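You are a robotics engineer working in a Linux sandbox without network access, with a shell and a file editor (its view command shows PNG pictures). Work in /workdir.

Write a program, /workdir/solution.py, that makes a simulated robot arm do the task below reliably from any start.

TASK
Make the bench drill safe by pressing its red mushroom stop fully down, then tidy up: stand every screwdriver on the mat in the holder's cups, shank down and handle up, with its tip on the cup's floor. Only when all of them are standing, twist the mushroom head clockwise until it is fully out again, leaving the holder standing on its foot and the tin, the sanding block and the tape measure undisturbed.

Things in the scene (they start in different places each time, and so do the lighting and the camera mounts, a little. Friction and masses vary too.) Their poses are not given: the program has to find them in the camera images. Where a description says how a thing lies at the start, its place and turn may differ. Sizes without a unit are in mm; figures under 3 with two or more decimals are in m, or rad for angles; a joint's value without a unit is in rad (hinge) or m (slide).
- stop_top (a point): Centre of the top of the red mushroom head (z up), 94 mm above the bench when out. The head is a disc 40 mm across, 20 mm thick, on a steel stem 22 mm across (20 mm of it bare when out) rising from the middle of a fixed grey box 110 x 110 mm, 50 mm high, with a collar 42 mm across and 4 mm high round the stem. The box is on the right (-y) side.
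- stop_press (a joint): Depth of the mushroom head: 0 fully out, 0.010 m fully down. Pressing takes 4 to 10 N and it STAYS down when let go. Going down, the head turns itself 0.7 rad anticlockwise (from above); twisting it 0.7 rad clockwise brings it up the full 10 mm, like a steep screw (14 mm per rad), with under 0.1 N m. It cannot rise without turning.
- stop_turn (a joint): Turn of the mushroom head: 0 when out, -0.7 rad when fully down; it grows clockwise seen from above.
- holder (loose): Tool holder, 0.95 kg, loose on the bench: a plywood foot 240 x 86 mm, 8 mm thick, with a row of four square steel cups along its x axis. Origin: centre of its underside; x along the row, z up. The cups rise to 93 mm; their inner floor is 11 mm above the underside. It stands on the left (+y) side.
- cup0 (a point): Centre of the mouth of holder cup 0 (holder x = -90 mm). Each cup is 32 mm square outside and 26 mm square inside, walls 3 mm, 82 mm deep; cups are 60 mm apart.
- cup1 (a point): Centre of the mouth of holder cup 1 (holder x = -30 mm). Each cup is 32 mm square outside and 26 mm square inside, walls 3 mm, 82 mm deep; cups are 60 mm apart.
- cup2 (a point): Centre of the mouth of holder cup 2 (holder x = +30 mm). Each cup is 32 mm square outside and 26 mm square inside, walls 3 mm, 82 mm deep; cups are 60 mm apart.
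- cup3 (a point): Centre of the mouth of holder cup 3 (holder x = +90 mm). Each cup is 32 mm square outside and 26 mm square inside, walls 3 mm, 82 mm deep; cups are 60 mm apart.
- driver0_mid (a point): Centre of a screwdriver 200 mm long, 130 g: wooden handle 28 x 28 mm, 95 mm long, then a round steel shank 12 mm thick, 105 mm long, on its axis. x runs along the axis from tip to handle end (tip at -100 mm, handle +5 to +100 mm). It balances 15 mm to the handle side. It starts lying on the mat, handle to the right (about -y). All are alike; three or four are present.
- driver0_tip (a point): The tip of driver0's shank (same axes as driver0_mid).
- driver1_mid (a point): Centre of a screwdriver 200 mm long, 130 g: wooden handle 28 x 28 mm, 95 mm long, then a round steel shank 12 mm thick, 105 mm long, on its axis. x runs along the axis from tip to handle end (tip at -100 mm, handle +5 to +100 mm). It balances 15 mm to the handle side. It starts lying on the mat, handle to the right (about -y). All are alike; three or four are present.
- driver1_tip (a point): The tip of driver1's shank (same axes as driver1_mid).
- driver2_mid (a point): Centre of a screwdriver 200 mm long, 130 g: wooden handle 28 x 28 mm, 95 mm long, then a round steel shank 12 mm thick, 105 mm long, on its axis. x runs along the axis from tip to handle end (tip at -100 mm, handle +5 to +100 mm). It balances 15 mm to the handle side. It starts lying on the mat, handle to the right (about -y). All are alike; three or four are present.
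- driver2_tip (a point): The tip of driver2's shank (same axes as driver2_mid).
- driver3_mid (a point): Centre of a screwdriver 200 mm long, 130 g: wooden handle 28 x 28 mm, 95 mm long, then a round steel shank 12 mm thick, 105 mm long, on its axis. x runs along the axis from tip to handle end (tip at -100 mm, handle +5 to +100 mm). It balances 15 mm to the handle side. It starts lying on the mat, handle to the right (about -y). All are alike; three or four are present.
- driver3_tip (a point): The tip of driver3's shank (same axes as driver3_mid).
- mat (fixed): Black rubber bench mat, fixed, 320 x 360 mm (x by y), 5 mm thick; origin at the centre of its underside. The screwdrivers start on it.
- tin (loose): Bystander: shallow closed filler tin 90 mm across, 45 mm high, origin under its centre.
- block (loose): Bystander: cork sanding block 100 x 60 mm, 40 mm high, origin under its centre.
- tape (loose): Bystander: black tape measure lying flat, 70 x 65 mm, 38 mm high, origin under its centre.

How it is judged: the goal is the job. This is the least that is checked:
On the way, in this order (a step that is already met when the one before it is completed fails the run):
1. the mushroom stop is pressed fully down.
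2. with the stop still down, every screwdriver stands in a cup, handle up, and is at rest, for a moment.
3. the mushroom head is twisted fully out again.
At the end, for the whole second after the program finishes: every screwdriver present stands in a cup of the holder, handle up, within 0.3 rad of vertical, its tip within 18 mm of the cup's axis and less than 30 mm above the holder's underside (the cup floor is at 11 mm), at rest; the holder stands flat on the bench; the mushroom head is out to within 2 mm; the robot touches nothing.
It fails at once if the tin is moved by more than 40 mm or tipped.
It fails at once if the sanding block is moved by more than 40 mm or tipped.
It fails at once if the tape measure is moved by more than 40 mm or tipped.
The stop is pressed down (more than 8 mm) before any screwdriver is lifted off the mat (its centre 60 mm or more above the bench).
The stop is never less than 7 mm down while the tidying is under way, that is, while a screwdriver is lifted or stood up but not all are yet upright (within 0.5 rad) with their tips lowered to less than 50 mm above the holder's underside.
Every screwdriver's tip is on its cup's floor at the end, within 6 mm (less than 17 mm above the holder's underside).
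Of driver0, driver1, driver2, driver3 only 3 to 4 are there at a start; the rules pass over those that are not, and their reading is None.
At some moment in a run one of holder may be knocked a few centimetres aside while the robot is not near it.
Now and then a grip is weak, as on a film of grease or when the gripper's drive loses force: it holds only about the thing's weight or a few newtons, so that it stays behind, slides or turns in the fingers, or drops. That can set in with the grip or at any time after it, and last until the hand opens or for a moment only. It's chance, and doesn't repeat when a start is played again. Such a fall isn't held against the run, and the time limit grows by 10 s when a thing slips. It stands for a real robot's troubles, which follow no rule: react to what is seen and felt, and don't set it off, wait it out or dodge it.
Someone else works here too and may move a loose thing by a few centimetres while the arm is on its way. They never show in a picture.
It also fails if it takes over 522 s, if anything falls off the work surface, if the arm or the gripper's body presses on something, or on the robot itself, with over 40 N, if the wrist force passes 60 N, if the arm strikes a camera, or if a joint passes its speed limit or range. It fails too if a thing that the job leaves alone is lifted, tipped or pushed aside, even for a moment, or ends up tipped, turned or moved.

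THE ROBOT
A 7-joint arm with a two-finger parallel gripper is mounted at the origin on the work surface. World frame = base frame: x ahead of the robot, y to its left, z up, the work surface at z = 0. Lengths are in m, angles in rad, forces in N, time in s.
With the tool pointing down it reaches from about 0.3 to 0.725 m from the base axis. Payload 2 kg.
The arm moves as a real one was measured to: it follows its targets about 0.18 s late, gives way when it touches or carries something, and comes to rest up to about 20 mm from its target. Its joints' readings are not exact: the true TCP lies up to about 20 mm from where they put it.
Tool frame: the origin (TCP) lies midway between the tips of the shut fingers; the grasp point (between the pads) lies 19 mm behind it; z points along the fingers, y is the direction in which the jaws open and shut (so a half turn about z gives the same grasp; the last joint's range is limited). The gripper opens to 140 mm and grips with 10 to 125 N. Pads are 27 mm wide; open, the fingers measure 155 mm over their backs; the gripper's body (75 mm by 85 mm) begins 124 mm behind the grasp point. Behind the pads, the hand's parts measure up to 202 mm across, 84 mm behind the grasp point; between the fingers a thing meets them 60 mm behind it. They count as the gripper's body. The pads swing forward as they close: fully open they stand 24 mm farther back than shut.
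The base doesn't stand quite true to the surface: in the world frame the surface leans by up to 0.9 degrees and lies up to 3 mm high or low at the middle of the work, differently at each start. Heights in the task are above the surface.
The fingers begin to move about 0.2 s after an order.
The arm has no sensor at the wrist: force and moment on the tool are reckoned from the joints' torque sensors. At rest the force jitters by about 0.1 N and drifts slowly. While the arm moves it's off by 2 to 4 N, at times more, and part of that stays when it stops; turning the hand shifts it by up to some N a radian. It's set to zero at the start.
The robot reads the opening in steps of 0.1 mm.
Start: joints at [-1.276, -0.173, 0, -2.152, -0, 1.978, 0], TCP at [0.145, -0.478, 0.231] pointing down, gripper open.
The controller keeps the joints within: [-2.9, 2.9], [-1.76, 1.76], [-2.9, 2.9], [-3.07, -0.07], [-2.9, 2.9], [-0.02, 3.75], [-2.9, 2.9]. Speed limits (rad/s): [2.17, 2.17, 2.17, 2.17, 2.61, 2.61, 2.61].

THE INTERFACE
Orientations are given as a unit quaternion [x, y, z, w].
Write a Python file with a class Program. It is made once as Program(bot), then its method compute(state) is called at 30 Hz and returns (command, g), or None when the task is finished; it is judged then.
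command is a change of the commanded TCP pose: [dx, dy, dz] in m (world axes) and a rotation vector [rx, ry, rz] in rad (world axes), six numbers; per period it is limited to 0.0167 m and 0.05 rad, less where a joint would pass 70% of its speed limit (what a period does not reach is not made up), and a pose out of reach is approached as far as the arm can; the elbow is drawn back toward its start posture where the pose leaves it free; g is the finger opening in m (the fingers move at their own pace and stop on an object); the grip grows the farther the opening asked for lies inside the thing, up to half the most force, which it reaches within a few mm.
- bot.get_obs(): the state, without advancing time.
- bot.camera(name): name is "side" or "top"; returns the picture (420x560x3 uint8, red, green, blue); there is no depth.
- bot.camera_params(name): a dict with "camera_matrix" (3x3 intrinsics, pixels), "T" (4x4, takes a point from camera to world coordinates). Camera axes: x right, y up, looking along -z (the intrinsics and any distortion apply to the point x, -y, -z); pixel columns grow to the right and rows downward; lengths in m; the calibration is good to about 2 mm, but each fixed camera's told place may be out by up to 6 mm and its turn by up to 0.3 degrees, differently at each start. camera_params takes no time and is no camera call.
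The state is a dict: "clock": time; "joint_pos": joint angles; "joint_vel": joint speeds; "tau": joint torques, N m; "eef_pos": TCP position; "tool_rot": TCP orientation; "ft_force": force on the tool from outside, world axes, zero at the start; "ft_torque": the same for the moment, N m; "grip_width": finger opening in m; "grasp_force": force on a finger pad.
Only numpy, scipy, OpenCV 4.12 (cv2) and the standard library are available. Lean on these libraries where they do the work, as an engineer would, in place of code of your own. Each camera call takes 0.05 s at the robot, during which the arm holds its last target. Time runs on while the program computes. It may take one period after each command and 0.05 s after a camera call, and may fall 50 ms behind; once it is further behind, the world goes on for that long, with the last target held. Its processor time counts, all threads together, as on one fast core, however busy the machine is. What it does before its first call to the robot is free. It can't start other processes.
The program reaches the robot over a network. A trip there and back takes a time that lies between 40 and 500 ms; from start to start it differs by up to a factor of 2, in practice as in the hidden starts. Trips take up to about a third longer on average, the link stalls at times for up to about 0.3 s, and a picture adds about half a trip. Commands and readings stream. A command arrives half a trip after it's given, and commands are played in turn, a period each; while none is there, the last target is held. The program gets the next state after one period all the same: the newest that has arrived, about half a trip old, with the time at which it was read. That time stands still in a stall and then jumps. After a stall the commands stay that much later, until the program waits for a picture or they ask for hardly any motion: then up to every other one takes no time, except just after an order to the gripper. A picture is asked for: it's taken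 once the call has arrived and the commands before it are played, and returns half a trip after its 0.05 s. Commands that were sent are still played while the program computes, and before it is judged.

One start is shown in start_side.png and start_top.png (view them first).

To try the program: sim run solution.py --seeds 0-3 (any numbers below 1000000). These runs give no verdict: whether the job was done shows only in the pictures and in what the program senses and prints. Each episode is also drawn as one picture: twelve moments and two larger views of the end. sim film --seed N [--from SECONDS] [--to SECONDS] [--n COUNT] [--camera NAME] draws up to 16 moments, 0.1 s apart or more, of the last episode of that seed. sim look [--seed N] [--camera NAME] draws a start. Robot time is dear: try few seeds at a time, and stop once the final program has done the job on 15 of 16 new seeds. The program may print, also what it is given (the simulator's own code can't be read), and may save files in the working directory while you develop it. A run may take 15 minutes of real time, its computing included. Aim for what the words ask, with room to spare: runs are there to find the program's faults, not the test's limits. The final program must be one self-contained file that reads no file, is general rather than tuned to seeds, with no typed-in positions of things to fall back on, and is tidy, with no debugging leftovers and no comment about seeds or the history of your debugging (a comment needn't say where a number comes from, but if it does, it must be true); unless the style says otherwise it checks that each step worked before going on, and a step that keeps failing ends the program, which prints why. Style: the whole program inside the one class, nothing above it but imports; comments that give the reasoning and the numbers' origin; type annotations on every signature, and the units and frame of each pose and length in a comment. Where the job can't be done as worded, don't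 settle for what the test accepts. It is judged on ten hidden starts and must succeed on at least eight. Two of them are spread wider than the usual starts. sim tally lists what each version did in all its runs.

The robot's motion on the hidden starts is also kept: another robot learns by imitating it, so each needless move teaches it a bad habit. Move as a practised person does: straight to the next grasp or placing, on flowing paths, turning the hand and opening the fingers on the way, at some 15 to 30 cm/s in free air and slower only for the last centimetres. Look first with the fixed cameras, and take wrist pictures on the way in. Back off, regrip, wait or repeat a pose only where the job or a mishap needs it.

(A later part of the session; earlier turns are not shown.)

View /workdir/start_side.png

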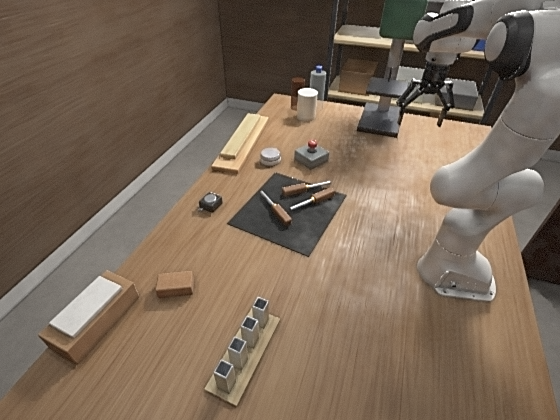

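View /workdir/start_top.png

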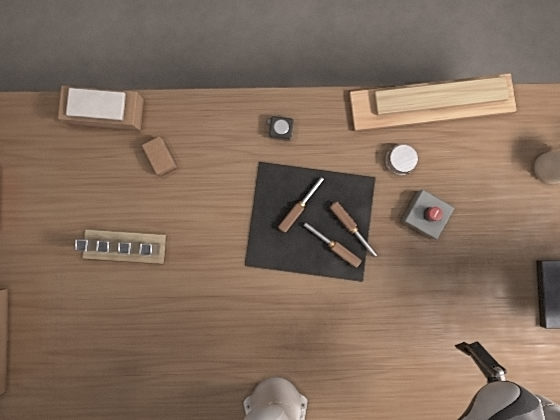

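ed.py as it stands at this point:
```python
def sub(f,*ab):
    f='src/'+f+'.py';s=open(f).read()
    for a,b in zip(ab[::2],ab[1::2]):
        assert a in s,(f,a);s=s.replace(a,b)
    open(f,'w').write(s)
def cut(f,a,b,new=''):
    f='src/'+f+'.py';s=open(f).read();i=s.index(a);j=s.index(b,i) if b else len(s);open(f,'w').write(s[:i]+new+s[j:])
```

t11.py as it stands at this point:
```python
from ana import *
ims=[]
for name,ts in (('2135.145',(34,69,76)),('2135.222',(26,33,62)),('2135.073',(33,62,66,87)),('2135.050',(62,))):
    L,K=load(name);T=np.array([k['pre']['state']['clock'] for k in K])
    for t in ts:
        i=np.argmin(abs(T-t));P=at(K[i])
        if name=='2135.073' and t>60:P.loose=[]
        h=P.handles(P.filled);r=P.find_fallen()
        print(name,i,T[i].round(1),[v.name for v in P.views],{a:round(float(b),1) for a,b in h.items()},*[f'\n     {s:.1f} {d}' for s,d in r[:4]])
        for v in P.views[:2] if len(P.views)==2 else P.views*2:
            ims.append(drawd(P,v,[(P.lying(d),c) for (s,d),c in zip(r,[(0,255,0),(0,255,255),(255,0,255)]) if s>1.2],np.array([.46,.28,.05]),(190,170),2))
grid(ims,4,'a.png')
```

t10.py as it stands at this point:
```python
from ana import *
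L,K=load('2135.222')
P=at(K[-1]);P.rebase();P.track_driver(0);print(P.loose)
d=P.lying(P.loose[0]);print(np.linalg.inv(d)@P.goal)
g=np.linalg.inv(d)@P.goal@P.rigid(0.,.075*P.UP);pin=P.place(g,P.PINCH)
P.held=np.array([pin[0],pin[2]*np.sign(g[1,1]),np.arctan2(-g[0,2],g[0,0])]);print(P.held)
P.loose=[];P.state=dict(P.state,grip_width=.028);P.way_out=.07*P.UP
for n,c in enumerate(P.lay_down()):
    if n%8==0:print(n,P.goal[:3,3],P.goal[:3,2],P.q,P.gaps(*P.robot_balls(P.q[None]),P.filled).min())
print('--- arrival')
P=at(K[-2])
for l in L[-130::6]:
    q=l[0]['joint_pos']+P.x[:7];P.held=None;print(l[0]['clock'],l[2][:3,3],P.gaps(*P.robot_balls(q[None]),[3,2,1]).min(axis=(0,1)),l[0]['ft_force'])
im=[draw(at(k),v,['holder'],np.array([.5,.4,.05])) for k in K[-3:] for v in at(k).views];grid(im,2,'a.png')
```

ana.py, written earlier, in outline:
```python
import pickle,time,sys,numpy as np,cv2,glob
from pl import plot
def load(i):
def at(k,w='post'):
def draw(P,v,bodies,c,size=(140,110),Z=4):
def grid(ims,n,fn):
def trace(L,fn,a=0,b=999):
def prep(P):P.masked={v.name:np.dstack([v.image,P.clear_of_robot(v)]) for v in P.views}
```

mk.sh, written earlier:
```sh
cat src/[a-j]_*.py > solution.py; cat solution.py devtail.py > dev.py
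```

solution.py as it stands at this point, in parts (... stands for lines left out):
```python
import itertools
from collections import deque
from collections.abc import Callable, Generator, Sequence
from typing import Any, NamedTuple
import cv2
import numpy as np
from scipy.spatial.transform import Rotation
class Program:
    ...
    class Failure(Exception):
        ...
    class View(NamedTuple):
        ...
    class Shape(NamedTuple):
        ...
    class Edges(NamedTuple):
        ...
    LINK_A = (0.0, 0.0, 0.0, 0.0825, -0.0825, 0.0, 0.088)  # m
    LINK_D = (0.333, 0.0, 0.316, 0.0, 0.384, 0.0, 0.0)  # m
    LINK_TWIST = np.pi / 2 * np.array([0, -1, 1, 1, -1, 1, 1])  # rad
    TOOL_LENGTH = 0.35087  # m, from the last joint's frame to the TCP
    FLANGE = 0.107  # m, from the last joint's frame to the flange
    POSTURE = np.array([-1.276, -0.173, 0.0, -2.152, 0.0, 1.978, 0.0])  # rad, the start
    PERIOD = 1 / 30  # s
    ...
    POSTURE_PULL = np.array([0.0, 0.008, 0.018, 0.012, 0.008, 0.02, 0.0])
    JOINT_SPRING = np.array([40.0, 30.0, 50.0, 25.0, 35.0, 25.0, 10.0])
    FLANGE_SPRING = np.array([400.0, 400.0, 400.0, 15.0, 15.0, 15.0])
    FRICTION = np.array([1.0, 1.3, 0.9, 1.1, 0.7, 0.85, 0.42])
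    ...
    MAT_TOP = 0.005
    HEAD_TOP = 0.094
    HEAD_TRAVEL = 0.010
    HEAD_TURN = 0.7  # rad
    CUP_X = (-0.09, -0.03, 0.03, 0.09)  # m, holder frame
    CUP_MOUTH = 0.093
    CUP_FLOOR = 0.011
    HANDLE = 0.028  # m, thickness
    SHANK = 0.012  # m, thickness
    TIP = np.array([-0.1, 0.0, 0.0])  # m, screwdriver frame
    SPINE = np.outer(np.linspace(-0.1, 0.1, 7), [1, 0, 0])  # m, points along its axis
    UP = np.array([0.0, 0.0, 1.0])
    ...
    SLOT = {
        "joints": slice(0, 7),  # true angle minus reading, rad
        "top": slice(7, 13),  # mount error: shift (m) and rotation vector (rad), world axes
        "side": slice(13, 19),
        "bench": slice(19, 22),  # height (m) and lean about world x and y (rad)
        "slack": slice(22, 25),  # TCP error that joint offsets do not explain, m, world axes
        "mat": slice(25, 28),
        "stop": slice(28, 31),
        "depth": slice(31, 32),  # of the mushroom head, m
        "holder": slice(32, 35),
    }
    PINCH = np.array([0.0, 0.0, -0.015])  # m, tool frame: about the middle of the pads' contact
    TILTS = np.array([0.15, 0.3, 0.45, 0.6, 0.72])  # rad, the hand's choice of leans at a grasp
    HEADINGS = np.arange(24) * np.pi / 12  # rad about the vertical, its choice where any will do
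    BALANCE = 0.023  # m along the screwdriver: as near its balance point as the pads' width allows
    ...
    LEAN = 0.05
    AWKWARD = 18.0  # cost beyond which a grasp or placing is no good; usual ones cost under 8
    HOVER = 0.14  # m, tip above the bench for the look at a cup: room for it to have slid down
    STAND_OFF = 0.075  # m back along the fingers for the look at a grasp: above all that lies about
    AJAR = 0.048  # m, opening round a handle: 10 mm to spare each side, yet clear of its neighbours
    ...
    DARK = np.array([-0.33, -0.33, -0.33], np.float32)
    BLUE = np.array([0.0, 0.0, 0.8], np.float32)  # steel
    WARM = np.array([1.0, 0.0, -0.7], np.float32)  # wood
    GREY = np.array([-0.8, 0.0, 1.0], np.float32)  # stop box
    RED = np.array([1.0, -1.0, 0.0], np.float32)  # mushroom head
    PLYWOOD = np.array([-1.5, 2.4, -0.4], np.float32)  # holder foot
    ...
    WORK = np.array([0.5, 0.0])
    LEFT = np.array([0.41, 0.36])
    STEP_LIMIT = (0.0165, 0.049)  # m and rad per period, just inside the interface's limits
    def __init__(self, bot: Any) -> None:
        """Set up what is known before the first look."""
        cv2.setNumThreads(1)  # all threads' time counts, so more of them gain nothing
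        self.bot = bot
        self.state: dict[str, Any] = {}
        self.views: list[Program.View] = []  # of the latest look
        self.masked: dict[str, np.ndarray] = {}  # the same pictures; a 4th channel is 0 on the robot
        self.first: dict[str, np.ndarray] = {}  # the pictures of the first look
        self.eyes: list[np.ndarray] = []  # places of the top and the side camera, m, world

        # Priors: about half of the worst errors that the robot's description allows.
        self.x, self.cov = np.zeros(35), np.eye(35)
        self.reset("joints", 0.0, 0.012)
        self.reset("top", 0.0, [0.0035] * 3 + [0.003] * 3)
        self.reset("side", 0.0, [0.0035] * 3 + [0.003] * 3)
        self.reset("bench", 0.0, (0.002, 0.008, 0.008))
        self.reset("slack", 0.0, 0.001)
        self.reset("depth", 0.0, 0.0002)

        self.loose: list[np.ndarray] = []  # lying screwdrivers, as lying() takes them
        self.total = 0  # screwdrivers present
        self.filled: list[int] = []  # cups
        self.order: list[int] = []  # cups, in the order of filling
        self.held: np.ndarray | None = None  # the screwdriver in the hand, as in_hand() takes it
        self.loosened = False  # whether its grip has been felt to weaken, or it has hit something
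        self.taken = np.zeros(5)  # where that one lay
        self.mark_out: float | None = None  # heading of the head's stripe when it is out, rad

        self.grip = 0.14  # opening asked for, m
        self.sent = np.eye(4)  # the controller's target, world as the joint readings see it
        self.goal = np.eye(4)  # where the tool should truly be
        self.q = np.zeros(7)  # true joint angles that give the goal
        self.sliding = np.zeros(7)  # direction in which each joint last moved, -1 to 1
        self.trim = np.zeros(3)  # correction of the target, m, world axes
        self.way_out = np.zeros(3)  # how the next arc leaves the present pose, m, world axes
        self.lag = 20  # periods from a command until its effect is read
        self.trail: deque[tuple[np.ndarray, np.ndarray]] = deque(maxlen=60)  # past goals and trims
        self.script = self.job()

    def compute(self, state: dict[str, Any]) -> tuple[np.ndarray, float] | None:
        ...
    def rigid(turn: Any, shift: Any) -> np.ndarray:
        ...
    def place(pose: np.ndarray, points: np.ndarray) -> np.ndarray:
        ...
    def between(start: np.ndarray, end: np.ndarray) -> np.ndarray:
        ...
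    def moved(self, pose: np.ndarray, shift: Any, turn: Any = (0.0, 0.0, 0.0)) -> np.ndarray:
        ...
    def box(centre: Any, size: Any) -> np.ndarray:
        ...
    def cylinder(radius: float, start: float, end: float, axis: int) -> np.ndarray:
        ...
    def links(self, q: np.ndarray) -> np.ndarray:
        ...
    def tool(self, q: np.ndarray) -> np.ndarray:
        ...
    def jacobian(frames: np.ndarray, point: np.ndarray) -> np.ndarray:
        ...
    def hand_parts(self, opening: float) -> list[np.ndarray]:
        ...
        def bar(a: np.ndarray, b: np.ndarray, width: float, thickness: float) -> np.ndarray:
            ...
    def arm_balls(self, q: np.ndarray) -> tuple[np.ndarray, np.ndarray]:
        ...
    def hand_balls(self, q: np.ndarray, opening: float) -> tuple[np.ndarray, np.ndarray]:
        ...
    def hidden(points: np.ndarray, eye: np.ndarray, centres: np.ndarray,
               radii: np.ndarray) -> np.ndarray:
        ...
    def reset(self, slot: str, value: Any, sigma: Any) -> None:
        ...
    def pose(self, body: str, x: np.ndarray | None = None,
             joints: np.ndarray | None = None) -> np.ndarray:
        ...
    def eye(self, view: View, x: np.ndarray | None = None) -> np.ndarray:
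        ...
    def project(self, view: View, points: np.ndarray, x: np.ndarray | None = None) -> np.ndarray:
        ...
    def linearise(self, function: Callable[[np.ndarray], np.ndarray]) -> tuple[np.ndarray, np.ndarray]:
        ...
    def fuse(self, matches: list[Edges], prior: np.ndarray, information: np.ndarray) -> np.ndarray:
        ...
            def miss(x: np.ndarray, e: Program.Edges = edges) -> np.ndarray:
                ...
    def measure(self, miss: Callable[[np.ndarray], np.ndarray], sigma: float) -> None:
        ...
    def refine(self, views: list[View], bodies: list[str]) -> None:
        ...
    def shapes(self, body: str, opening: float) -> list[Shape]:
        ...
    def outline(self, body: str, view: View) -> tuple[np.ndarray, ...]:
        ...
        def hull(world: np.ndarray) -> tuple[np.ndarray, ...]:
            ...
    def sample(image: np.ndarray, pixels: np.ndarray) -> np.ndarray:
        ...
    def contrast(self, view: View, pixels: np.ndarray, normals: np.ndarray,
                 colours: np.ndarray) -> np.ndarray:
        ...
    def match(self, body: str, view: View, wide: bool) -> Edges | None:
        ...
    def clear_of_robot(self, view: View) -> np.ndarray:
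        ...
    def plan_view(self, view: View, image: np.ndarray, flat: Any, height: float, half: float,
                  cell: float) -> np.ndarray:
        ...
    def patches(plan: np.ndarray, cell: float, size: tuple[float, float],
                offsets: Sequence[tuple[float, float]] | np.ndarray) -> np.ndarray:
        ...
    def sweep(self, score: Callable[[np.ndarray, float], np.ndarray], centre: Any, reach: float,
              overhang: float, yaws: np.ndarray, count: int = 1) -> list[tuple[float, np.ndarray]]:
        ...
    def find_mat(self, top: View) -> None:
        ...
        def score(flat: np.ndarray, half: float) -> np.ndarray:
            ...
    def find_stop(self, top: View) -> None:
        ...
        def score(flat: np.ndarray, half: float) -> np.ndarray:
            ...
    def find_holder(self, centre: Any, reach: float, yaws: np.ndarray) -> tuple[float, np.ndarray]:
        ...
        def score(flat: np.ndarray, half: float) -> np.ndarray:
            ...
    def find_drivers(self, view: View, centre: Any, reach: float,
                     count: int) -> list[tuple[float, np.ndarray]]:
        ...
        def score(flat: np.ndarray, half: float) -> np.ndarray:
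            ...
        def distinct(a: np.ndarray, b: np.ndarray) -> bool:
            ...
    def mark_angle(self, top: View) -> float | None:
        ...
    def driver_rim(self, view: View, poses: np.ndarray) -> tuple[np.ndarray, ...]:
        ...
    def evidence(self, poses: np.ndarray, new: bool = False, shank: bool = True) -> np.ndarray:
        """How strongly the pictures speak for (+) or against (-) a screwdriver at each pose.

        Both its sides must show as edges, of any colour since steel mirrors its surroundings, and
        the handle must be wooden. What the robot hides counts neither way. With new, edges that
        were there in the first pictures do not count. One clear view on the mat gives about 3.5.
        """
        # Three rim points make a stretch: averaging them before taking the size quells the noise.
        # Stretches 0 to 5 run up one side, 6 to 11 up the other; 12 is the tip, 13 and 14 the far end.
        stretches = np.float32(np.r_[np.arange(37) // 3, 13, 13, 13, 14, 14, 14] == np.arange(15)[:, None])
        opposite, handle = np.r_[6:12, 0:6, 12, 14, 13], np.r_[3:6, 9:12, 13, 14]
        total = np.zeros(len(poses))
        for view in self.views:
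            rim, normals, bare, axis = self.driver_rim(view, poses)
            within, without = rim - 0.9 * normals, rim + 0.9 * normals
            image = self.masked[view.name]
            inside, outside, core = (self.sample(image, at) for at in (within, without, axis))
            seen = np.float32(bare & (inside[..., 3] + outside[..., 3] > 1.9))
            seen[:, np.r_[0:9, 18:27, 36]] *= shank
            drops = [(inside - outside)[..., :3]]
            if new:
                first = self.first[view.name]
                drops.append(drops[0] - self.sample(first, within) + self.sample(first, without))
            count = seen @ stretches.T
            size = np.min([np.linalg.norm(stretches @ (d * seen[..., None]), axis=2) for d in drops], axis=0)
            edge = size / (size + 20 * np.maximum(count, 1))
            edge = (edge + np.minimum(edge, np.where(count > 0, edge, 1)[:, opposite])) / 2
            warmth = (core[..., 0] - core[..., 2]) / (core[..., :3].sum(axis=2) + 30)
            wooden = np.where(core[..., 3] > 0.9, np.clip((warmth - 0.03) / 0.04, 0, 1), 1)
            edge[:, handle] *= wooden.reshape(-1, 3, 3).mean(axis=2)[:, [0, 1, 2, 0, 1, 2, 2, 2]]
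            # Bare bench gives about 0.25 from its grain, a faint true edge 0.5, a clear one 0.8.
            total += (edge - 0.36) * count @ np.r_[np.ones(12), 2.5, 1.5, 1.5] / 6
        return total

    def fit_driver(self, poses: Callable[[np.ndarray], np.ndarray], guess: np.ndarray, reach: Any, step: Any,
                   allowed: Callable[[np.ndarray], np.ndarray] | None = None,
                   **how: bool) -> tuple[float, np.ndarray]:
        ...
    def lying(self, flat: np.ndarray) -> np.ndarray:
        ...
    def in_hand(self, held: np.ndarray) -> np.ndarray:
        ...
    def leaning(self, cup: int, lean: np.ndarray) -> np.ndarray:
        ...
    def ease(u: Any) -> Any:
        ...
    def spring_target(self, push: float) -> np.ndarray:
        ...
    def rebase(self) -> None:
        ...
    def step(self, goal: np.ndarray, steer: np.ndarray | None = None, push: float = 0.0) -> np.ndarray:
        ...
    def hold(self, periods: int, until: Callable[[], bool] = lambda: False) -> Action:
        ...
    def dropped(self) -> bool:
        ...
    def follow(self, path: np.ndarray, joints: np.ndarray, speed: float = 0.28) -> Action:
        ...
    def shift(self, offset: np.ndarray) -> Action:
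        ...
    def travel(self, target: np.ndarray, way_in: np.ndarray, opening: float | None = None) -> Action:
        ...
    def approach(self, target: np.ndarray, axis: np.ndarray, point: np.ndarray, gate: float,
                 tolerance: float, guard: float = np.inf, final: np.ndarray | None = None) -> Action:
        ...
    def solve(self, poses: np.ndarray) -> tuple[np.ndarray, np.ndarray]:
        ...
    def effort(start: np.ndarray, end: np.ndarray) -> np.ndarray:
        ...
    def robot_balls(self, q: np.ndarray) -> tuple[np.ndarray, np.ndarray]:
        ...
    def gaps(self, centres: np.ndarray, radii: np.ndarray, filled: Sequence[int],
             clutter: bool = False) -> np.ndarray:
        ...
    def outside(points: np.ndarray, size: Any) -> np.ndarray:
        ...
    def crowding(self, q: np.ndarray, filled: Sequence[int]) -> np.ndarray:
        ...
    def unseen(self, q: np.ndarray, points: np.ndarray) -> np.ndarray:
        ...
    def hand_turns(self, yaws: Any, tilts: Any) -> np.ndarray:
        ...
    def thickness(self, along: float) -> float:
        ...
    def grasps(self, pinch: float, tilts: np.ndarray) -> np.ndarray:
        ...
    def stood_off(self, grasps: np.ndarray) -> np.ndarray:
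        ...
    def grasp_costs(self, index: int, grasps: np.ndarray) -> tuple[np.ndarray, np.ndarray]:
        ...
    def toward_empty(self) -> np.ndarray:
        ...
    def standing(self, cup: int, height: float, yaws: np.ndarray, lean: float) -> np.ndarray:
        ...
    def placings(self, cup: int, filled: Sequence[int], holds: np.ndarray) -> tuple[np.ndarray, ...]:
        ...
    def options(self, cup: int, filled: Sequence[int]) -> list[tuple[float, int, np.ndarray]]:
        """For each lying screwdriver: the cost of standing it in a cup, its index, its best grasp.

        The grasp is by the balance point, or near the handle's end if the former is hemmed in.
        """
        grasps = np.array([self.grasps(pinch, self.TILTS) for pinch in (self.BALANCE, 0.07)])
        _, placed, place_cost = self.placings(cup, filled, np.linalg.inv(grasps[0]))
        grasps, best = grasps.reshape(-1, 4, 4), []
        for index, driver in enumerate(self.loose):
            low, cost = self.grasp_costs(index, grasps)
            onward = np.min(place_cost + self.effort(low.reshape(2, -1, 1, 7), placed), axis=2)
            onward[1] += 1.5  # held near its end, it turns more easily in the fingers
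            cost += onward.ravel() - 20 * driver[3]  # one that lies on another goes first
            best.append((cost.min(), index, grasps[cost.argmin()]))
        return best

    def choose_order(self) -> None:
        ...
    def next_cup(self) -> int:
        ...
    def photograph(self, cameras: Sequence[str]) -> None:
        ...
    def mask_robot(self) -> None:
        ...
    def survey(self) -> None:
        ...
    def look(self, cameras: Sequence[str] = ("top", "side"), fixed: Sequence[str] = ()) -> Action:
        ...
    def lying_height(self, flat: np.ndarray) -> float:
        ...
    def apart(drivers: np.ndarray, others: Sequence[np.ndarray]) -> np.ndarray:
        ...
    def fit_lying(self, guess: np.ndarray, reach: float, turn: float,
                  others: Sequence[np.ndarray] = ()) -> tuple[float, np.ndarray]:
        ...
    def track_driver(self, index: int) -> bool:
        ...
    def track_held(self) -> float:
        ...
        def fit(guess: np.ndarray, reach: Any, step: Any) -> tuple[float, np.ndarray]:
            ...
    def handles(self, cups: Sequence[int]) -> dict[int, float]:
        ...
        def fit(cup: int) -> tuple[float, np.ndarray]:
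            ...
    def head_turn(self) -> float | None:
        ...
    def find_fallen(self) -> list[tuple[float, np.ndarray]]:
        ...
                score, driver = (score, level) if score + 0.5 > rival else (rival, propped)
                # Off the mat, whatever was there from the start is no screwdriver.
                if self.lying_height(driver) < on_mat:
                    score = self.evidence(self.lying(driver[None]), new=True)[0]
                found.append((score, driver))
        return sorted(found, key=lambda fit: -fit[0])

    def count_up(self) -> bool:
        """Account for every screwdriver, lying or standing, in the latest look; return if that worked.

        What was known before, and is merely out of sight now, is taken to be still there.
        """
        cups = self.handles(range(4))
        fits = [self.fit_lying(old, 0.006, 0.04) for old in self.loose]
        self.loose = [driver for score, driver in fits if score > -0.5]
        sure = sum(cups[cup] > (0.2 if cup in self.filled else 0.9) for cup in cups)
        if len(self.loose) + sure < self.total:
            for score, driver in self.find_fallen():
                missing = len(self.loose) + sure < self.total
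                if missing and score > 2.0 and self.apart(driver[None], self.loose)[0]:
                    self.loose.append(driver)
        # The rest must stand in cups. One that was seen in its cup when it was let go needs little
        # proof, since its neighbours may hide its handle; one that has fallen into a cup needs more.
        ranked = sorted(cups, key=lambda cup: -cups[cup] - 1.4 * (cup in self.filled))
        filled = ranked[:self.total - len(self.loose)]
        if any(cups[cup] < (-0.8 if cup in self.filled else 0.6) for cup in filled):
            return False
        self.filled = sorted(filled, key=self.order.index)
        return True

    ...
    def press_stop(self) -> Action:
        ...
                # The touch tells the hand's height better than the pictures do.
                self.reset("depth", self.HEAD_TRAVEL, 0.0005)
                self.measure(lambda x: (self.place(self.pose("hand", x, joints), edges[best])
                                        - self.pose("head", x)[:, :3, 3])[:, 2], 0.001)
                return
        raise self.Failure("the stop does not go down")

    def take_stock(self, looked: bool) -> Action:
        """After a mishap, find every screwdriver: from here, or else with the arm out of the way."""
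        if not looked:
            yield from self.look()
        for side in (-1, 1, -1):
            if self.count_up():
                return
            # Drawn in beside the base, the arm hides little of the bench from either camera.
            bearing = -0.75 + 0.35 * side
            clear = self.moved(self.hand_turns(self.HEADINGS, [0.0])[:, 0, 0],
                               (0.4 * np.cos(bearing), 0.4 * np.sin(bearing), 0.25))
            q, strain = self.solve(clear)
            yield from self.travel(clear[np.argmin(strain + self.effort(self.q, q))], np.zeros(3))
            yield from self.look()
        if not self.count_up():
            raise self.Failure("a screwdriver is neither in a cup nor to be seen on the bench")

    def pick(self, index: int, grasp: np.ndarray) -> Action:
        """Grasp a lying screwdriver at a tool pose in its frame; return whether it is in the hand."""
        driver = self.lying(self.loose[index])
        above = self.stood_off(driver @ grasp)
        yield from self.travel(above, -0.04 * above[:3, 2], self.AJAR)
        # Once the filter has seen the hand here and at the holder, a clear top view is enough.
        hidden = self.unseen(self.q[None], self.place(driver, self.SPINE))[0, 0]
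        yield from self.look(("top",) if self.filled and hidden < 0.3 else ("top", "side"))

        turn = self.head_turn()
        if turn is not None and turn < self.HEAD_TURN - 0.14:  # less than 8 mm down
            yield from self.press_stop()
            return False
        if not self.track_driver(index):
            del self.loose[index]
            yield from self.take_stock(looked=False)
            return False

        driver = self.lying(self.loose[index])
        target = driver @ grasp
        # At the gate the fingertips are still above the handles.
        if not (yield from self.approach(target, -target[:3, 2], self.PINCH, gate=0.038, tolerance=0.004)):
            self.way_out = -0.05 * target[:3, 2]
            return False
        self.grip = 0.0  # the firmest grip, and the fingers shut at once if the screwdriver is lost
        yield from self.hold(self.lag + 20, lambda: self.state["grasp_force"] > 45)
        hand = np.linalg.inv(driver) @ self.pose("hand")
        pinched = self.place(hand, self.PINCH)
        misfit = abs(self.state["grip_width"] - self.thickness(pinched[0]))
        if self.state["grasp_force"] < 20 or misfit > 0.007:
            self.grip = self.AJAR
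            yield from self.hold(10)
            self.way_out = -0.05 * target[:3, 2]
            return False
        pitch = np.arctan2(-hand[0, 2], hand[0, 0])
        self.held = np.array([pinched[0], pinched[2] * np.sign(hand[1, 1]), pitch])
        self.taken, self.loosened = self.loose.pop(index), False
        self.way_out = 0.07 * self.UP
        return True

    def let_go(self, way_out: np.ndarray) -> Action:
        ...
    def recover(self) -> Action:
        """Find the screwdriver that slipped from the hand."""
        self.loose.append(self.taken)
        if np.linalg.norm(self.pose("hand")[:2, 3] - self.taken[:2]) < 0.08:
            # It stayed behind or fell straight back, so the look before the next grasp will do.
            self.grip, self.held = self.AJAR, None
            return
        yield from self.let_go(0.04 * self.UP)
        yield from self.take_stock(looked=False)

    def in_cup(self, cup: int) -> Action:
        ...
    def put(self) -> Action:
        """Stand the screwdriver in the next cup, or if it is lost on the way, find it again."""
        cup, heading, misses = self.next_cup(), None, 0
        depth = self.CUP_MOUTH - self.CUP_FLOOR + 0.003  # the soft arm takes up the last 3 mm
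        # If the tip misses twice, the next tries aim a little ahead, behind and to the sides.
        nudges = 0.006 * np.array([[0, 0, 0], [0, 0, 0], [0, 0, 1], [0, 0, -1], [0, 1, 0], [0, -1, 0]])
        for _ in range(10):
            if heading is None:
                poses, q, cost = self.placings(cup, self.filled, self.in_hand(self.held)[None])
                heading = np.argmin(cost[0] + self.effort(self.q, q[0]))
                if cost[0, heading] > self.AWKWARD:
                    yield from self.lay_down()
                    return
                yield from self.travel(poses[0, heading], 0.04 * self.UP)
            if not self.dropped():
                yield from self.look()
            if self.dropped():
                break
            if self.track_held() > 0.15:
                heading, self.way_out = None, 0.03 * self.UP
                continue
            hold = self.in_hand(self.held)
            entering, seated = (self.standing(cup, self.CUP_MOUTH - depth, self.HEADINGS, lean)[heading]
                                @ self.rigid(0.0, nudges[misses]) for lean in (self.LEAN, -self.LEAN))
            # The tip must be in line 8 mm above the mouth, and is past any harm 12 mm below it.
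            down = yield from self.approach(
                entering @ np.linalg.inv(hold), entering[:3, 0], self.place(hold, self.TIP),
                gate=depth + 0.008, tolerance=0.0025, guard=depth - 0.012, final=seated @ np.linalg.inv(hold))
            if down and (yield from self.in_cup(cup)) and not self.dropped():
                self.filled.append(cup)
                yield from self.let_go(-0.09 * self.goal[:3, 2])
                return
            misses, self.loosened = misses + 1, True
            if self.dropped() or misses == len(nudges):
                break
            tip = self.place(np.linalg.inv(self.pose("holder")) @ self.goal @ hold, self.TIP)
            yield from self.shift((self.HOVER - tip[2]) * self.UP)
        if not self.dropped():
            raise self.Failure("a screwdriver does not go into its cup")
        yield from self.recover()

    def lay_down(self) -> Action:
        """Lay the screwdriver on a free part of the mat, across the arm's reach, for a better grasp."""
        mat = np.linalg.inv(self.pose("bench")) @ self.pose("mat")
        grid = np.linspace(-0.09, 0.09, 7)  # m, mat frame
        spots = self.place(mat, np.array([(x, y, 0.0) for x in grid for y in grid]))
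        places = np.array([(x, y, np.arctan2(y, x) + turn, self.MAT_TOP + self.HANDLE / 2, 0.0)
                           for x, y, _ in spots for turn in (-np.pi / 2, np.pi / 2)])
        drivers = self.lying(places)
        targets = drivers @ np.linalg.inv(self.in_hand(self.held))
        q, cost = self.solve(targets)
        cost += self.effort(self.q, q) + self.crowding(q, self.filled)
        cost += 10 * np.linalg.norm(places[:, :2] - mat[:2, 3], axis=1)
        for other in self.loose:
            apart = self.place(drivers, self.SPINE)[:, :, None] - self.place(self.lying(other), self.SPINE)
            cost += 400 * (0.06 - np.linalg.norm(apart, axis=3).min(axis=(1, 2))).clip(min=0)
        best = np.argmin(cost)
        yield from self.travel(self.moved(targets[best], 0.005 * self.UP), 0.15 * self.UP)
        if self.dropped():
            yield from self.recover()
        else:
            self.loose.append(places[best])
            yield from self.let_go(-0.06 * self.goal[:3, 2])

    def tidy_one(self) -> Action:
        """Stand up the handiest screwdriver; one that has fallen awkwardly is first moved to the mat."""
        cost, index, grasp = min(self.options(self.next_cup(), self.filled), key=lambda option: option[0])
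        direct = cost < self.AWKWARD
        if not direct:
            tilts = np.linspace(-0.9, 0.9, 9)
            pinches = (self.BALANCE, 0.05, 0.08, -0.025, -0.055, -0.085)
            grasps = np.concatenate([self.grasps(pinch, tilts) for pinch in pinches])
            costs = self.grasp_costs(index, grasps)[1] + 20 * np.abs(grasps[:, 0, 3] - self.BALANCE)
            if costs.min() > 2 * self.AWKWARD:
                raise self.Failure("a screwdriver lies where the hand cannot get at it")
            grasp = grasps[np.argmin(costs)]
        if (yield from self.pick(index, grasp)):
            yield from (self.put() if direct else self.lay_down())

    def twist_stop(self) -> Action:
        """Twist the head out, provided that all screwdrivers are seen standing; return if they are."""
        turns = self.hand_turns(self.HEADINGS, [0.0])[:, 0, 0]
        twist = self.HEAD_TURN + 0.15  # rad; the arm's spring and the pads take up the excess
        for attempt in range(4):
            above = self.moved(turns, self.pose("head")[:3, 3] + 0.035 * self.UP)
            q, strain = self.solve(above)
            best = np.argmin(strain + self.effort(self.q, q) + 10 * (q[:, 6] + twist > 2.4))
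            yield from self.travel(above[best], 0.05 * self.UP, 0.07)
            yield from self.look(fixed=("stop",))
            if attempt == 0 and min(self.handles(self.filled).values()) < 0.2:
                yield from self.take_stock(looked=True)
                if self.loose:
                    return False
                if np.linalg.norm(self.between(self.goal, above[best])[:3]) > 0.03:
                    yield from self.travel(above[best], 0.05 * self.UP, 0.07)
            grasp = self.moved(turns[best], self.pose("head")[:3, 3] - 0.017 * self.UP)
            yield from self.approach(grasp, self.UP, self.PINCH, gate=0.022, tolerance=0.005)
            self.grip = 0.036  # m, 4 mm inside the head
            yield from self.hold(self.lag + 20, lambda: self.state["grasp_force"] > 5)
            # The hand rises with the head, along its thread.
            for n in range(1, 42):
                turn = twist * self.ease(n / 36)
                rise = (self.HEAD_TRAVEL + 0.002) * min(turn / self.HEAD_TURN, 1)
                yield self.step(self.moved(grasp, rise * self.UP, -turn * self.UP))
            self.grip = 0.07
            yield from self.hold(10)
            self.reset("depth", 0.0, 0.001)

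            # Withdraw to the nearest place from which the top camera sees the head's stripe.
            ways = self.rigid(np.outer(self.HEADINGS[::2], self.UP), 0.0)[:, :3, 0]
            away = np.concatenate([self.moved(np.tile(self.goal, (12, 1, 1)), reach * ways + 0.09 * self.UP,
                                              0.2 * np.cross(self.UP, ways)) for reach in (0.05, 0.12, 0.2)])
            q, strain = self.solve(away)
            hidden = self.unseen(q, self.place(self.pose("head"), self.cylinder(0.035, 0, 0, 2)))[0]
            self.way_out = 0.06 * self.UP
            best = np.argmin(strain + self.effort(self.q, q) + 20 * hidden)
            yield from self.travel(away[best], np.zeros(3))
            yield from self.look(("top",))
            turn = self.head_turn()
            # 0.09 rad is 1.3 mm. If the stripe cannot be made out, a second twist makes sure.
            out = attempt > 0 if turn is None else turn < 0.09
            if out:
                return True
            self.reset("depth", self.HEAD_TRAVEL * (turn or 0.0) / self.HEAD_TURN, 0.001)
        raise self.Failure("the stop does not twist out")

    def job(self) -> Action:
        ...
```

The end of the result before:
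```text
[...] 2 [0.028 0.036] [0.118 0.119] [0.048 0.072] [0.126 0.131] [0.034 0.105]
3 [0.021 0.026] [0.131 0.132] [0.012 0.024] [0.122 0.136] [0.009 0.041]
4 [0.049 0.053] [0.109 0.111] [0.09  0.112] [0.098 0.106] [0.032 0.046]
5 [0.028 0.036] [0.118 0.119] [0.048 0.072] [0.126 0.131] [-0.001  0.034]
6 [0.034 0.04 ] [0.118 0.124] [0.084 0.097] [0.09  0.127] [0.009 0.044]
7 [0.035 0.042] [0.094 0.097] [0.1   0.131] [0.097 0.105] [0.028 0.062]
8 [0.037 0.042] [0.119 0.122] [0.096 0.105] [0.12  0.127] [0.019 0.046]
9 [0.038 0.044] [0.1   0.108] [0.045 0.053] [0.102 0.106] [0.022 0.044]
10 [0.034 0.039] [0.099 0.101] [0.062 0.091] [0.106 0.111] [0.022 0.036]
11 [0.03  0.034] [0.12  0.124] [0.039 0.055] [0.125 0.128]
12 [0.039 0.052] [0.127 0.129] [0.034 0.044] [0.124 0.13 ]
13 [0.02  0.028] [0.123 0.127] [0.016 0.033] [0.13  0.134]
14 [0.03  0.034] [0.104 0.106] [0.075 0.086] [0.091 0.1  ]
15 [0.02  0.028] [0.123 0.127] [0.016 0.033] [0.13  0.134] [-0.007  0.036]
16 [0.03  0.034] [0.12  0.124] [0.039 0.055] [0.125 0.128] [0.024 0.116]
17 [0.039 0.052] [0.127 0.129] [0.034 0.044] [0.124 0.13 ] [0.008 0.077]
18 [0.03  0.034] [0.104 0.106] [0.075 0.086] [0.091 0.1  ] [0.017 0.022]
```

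```bash
cd /workdir && export OMP_NUM_THREADS=1 OPENBLAS_NUM_THREADS=1; cat > tidy2.py <<'E'
from ed import *
sub('f2_fit','''            warmth = (core[..., 0] - core[..., 2]) / (core[..., :3].sum(axis=2) + 30)
            wooden = np.where(core[..., 3] > 0.9, np.clip((warmth - 0.03) / 0.04, 0, 1), 1)
''','''            ratios = core[..., :3] / (core[..., :3].sum(axis=2, keepdims=True) + 30)
            wooden = np.clip((ratios[..., 0] - ratios[..., 2] - 0.03) / 0.04, 0, 1)
            # The holder's foot is paler wood, but from the side so is the sheen on a lying handle.
            if view.name == "top" or not shank:
                wooden *= np.clip((0.095 - ratios @ self.PLYWOOD) / 0.025, 0, 1)
            wooden = np.where(core[..., 3] > 0.9, wooden, 1)
''')
sub('b_init','''        self.filled: list[int] = []  # cups
''','''        self.filled: list[int] = []  # cups
        self.seated: set[int] = set()  # those whose screwdriver was seen inside when it was let go
''')
cut('i_look','    def count_up(',None,'''    def count_up(self, suspects: Sequence[int]) -> bool:
        """Account for every screwdriver, lying or standing, in the latest look; return if that worked.

        Suspects are empty cups into which one may have fallen. What was known before, and is
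        merely out of sight now, is taken to be still there.
        """
        cups = self.handles(sorted({*self.filled, *suspects}))
        fits = [self.fit_lying(old, 0.006, 0.04) for old in self.loose]
        self.loose = [driver for score, driver in fits if score > -0.5]
        sure = sum(score > 0.2 for cup, score in cups.items() if cup in self.seated)
        if len(self.loose) + sure < self.total:
            for score, driver in self.find_fallen():
                missing = len(self.loose) + sure < self.total
                if missing and score > 2.0 and self.apart(driver[None], self.loose)[0]:
                    self.loose.append(driver)
        # The rest must stand in cups. One that was seated there needs little proof, since its
        # neighbours may hide its handle; one that may have fallen in needs more.
        margins = {cup: score - (-0.8 if cup in self.seated else 0.6) for cup, score in cups.items()}
        filled = sorted((cup for cup in cups if margins[cup] > 0), key=lambda cup: -margins[cup])
        if len(self.loose) + len(filled) < self.total:
            return False
        self.filled = sorted(filled[:self.total - len(self.loose)], key=self.order.index)
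        self.seated &= set(self.filled)
        return True

''')
sub('j_task',
'''    def take_stock(self, looked: bool) -> Action:
        """After a mishap, find every screwdriver: from here, or else with the arm out of the way."""
        if not looked:
            yield from self.look()
        for side in (-1, 1, -1):
            if self.count_up():
''','''    def take_stock(self, suspects: Sequence[int] = ()) -> Action:
        """After a mishap, find every screwdriver: in the latest look, or with the arm out of the way.

        Suspects are empty cups into which one may have fallen; only at the very last is any cup.
        """
        for side in (-1, 1):
            if self.count_up(suspects):
''',
'if not self.count_up():','if not self.count_up(self.order):',
'''            del self.loose[index]
            yield from self.take_stock(looked=False)
''','''            del self.loose[index]
            yield from self.look()
            yield from self.take_stock()
''',
'''        yield from self.let_go(0.04 * self.UP)
        yield from self.take_stock(looked=False)
''','''        tip = self.place(np.linalg.inv(self.pose("holder")) @ self.goal @ self.in_hand(self.held), self.TIP)
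        below = [cup for cup, x in enumerate(self.CUP_X) if np.hypot(tip[0] - x, tip[1]) < 0.02]
        yield from self.let_go(0.04 * self.UP)
        yield from self.look()
        yield from self.take_stock(below)
''',
'''                self.filled.append(cup)
''','''                self.filled.append(cup)
                self.seated.add(cup)
''',
'''            if attempt == 0 and min(self.handles(self.filled).values()) < 0.2:
                yield from self.take_stock(looked=True)
''','''            if attempt == 0:
                yield from self.take_stock()
''',
'''        targets = drivers @ np.linalg.inv(self.in_hand(self.held))
''','''        # Of the two ways up that the screwdriver can lie, the one with the hand above it.
        hand = np.linalg.inv(self.in_hand(self.held))
        targets = drivers @ self.rigid((np.pi * (hand[2, 2] > 0), 0, 0), 0.0) @ hand
''',
'''        best = np.argmin(cost)
        yield from self.travel(self.moved(targets''','''        best = np.argmin(cost)
        if cost[best] > 3 * self.AWKWARD:
            raise self.Failure("a screwdriver sits in the hand so that it can be neither stood nor laid")
        yield from self.travel(self.moved(targets''',
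'''        cost, index, grasp = min(self.options(self.next_cup(), self.filled), key=lambda option: option[0])
''','''        # Those that lie off the mat or on top of others go first: standing ones would hem them in.
        on_mat = [abs(driver[3] - self.MAT_TOP - self.HANDLE / 2) < 0.003 for driver in self.loose]
        cost, index, grasp = min(self.options(self.next_cup(), self.filled),
                                 key=lambda option: (on_mat[option[1]], option[0]))
''')
sub('h_plan','''            cost += onward.ravel() - 20 * driver[3]  # one that lies on another goes first
''','''            cost += onward.ravel()
''','for index, driver in enumerate(self.loose):','for index in range(len(self.loose)):')
E
python3 tidy2.py; sh mk.sh; python3 -m pyflakes solution.py; python3 t11.py; python3 t10.py | head -28
cat > t13.py <<'E'
from ana import *
for i in range(2,len(RUNS)):
    L,K=load(i)
    if len(K)<9:continue
    P=at(K[-2]);print(i,P.filled,{a:round(float(b),1) for a,b in P.handles(range(4)).items()})
E
python3 t13.py
```

```text
2135.145 7 34.2 ['top', 'side'] {3: 1.3} 
     -0.7 [0.217 0.013 1.892 0.075 1.239] 
     -0.9 [0.464 0.308 4.717 0.014 0.   ] 
     -1.1 [ 0.395  0.397 -1.628  0.006  0.015] 
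     -1.2 [0.457 0.235 4.755 0.014 0.   ]
2135.145 14 69.5 ['top', 'side'] {2: 1.7, 3: 1.2} 
     -0.3 [ 0.354  0.322  1.863  0.076 -0.706] 
     -1.4 [ 0.121 -0.006  4.718  0.014  0.   ] 
     -1.6 [ 0.221 -0.082  4.515  0.014  0.   ] 
     -1.7 [ 0.197 -0.116  1.53   0.014  0.   ]
2135.145 15 75.6 ['top', 'side'] {3: 2.7, 2: 2.0, 1: 0.5} 
     2.8 [ 0.423  0.29   2.956  0.091 -0.35 ] 
     1.7 [ 0.368  0.345 -1.686  0.018  0.112] 
     1.1 [ 0.218 -0.172  4.717  0.019  0.   ] 
     -1.8 [ 0.112 -0.011  4.725  0.014  0.   ]
2135.222 4 26.1 ['top', 'side'] {} 
     -0.6 [0.476 0.327 3.457 0.014 0.   ] 
     -0.8 [0.528 0.349 0.563 0.014 0.   ] 
     -0.8 [0.503 0.337 3.57  0.014 0.   ] 
     -4.3 [ 0.344 -0.14   1.552  0.014  0.   ]
2135.222 5 33.7 ['top', 'side'] {} 
     2.8 [0.558 0.366 0.405 0.014 0.   ] 
     -0.4 [0.477 0.333 3.525 0.014 0.   ] 
     -0.5 [0.546 0.354 0.495 0.014 0.   ] 
     -1.4 [ 0.545  0.421  1.156  0.095 -0.344]
2135.222 10 62.1 ['top', 'side'] {3: 2.0} 
     4.7 [0.573 0.224 5.468 0.014 0.   ] 
     3.6 [ 0.57   0.394  0.378  0.026 -0.066] 
     1.8 [0.509 0.293 2.318 0.014 0.   ] 
     1.3 [ 0.465  0.395  2.848  0.07  -0.344]
2135.073 6 32.4 ['top', 'side'] {3: -0.7} 
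     1.7 [0.392 0.359 1.357 0.014 0.   ] 
     1.4 [0.392 0.391 1.44  0.014 0.   ] 
     1.4 [0.385 0.331 1.357 0.014 0.   ] 
     1.2 [0.397 0.421 1.433 0.014 0.   ]
2135.073 12 61.6 ['top', 'side'] {2: 2.3, 3: 1.8, 1: 1.1} 
     5.3 [0.448 0.287 1.747 0.014 0.   ] 
     5.1 [0.448 0.288 1.755 0.014 0.   ] 
     3.4 [0.453 0.265 1.755 0.005 0.005] 
     3.1 [0.453 0.266 1.747 0.014 0.   ]
2135.073 13 65.4 ['top'] {2: 1.7, 3: 1.6, 1: -0.0} 
     0.3 [0.32  0.428 1.538 0.014 0.   ]
2135.073 18 87.7 ['top', 'side'] {2: 3.0, 0: 2.7, 3: 1.7, 1: 0.6} 
     3.5 [0.382 0.171 1.043 0.014 0.   ] 
     1.6 [0.337 0.38  1.397 0.103 0.166] 
     -0.1 [0.348 0.249 4.627 0.014 0.   ] 
     -0.7 [0.354 0.291 4.627 0.014 0.   ]
2135.050 10 62.7 ['top', 'side'] {0: 2.9, 1: 1.8} 
     5.0 [0.521 0.299 5.287 0.014 0.   ] 
     -0.2 [ 0.393  0.493 -2.957  0.086 -0.531] 
     -0.5 [0.379 0.479 1.313 0.014 0.   ] 
     -0.9 [ 0.43   0.538  1.293  0.088 -0.1  ]
[array([0.588, 0.418, 0.585, 0.014, 0.   ])]
[[ 0.985 -0.171  0.006  0.035]
 [-0.171 -0.985  0.002 -0.04 ]
 [ 0.006 -0.003 -1.     0.059]
 [ 0.     0.     0.     1.   ]]
[ 0.035  0.001 -0.006]
0 [0.64  0.403 0.073] [-0.009  0.011 -1.   ] [ 0.715  0.802 -0.241 -1.18   0.201  1.958  0.056] -0.01963490127632452
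8 [0.64  0.403 0.092] [-0.009  0.011 -1.   ] [ 0.699  0.783 -0.219 -1.158  0.179  1.922  0.068] -0.014553475815521879
16 [0.638 0.394 0.14 ] [-0.009  0.011 -1.   ] [ 0.678  0.724 -0.202 -1.133  0.153  1.842  0.065] -0.004445031644941238
24 [0.625 0.338 0.135] [-0.013  0.015 -1.   ] [ 0.629  0.56  -0.183 -1.414  0.126  1.959 -0.115] 0.03254548376921739
32 [0.609 0.271 0.131] [-0.017  0.02  -1.   ] [ 0.549  0.414 -0.163 -1.649  0.102  2.048 -0.387] 0.07635100207989587
40 [0.593 0.207 0.125] [-0.019  0.022 -1.   ] [ 0.464  0.307 -0.151 -1.825  0.085  2.116 -0.681] 0.11946532635364096
48 [0.579 0.147 0.113] [-0.018  0.022 -1.   ] [ 0.381  0.231 -0.149 -1.965  0.072  2.18  -0.982] 0.17279115600568912
56 [0.565 0.09  0.092] [-0.015  0.018 -1.   ] [ 0.3    0.19  -0.154 -2.082  0.064  2.257 -1.283] 0.2105493644431661
64 [0.554 0.042 0.045] [-0.013  0.013 -1.   ] [ 0.226  0.222 -0.156 -2.179  0.07   2.385 -1.535] 0.23983915335204914
72 [0.552 0.034 0.008] [-0.013  0.013 -1.   ] [ 0.2    0.285 -0.142 -2.2    0.086  2.469 -1.573] 0.22525087287061923
80 [0.552 0.034 0.007] [-0.013  0.013 -1.   ] [ 0.196  0.288 -0.138 -2.201  0.085  2.472 -1.572] 0.2246666400060517
--- arrival
92.7167 [0.476 0.382 0.188] [ 0.778  0.821  0.078  0.072  0.012 -0.012] [ 1.088 -0.428 -0.203]
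92.9083 [0.477 0.381 0.181] [ 0.777  0.82   0.072  0.072  0.012 -0.012] [ 1.077 -0.37   0.079]
93.925 [0.483 0.383 0.134] [ 0.773  0.819  0.025  0.064  0.004 -0.014] [ 0.914 -0.553  0.832]
94.125 [0.483 0.383 0.134] [ 0.773  0.819  0.025  0.064  0.004 -0.014] [ 0.895 -0.502  0.841]
94.2917 [0.483 0.383 0.134] [ 0.773  0.819  0.025  0.064  0.004 -0.014] [ 0.871 -0.475  0.783]
94.5 [0.483 0.383 0.134] [ 0.773  0.819  0.025  0.064  0.004 -0.014] [ 0.888 -0.345  1.227]
94.7083 [0.484 0.382 0.135] [ 0.772  0.818  0.027  0.064  0.004 -0.014] [ 1.807 -0.086  1.253]
94.875 [0.482 0.382 0.133] [ 0.772  0.818  0.025  0.065  0.005 -0.013] [ 2.102 -0.356  0.803]
95.1 [0.467 0.39  0.133] [ 0.779  0.825  0.026  0.075  0.015 -0.008] [ 3.479 -1.417  0.718]
95.325 [0.433 0.41  0.144] [0.799 0.845 0.038 0.103 0.048 0.02 ] [2.578 0.853 0.461]
2 [0, 1, 2] {1: 2.9, 3: 0.9, 2: 0.7, 0: -0.7}
3 [0, 1, 2] {1: 2.5, 0: 2.3, 2: 2.0, 3: -2.3}
4 [3, 2, 1, 0] {2: 2.4, 0: 2.4, 3: 1.8, 1: 1.4}
5 [0, 1, 2, 3] {1: 2.6, 0: 2.1, 2: 1.6, 3: 1.0}
6 [3, 2, 1, 0] {2: 2.2, 3: 2.0, 0: 1.6, 1: 0.9}
7 [3, 2, 1, 0] {2: 1.8, 1: 1.4, 0: 1.2, 3: 1.1}
8 [0, 1, 2, 3] {2: 2.6, 0: 2.1, 3: 1.2, 1: -0.0}
9 [3, 2, 1] {3: 2.5, 1: 2.0, 2: 1.5, 0: -1.9}
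10 [3, 2, 1] {2: 2.5, 1: 2.5, 3: 2.0, 0: -0.7}
15 [0, 1, 2] {1: 3.1, 2: 2.7, 0: 2.3, 3: -1.8}
16 [3, 2, 1, 0] {2: 3.0, 0: 2.7, 3: 1.7, 1: 0.6}
17 [3, 2, 1] {3: 2.7, 2: 2.0, 0: 0.4, 1: 0.5}
18 [3, 2] {2: 1.3, 3: 1.2, 1: 0.3, 0: 0.3}
```

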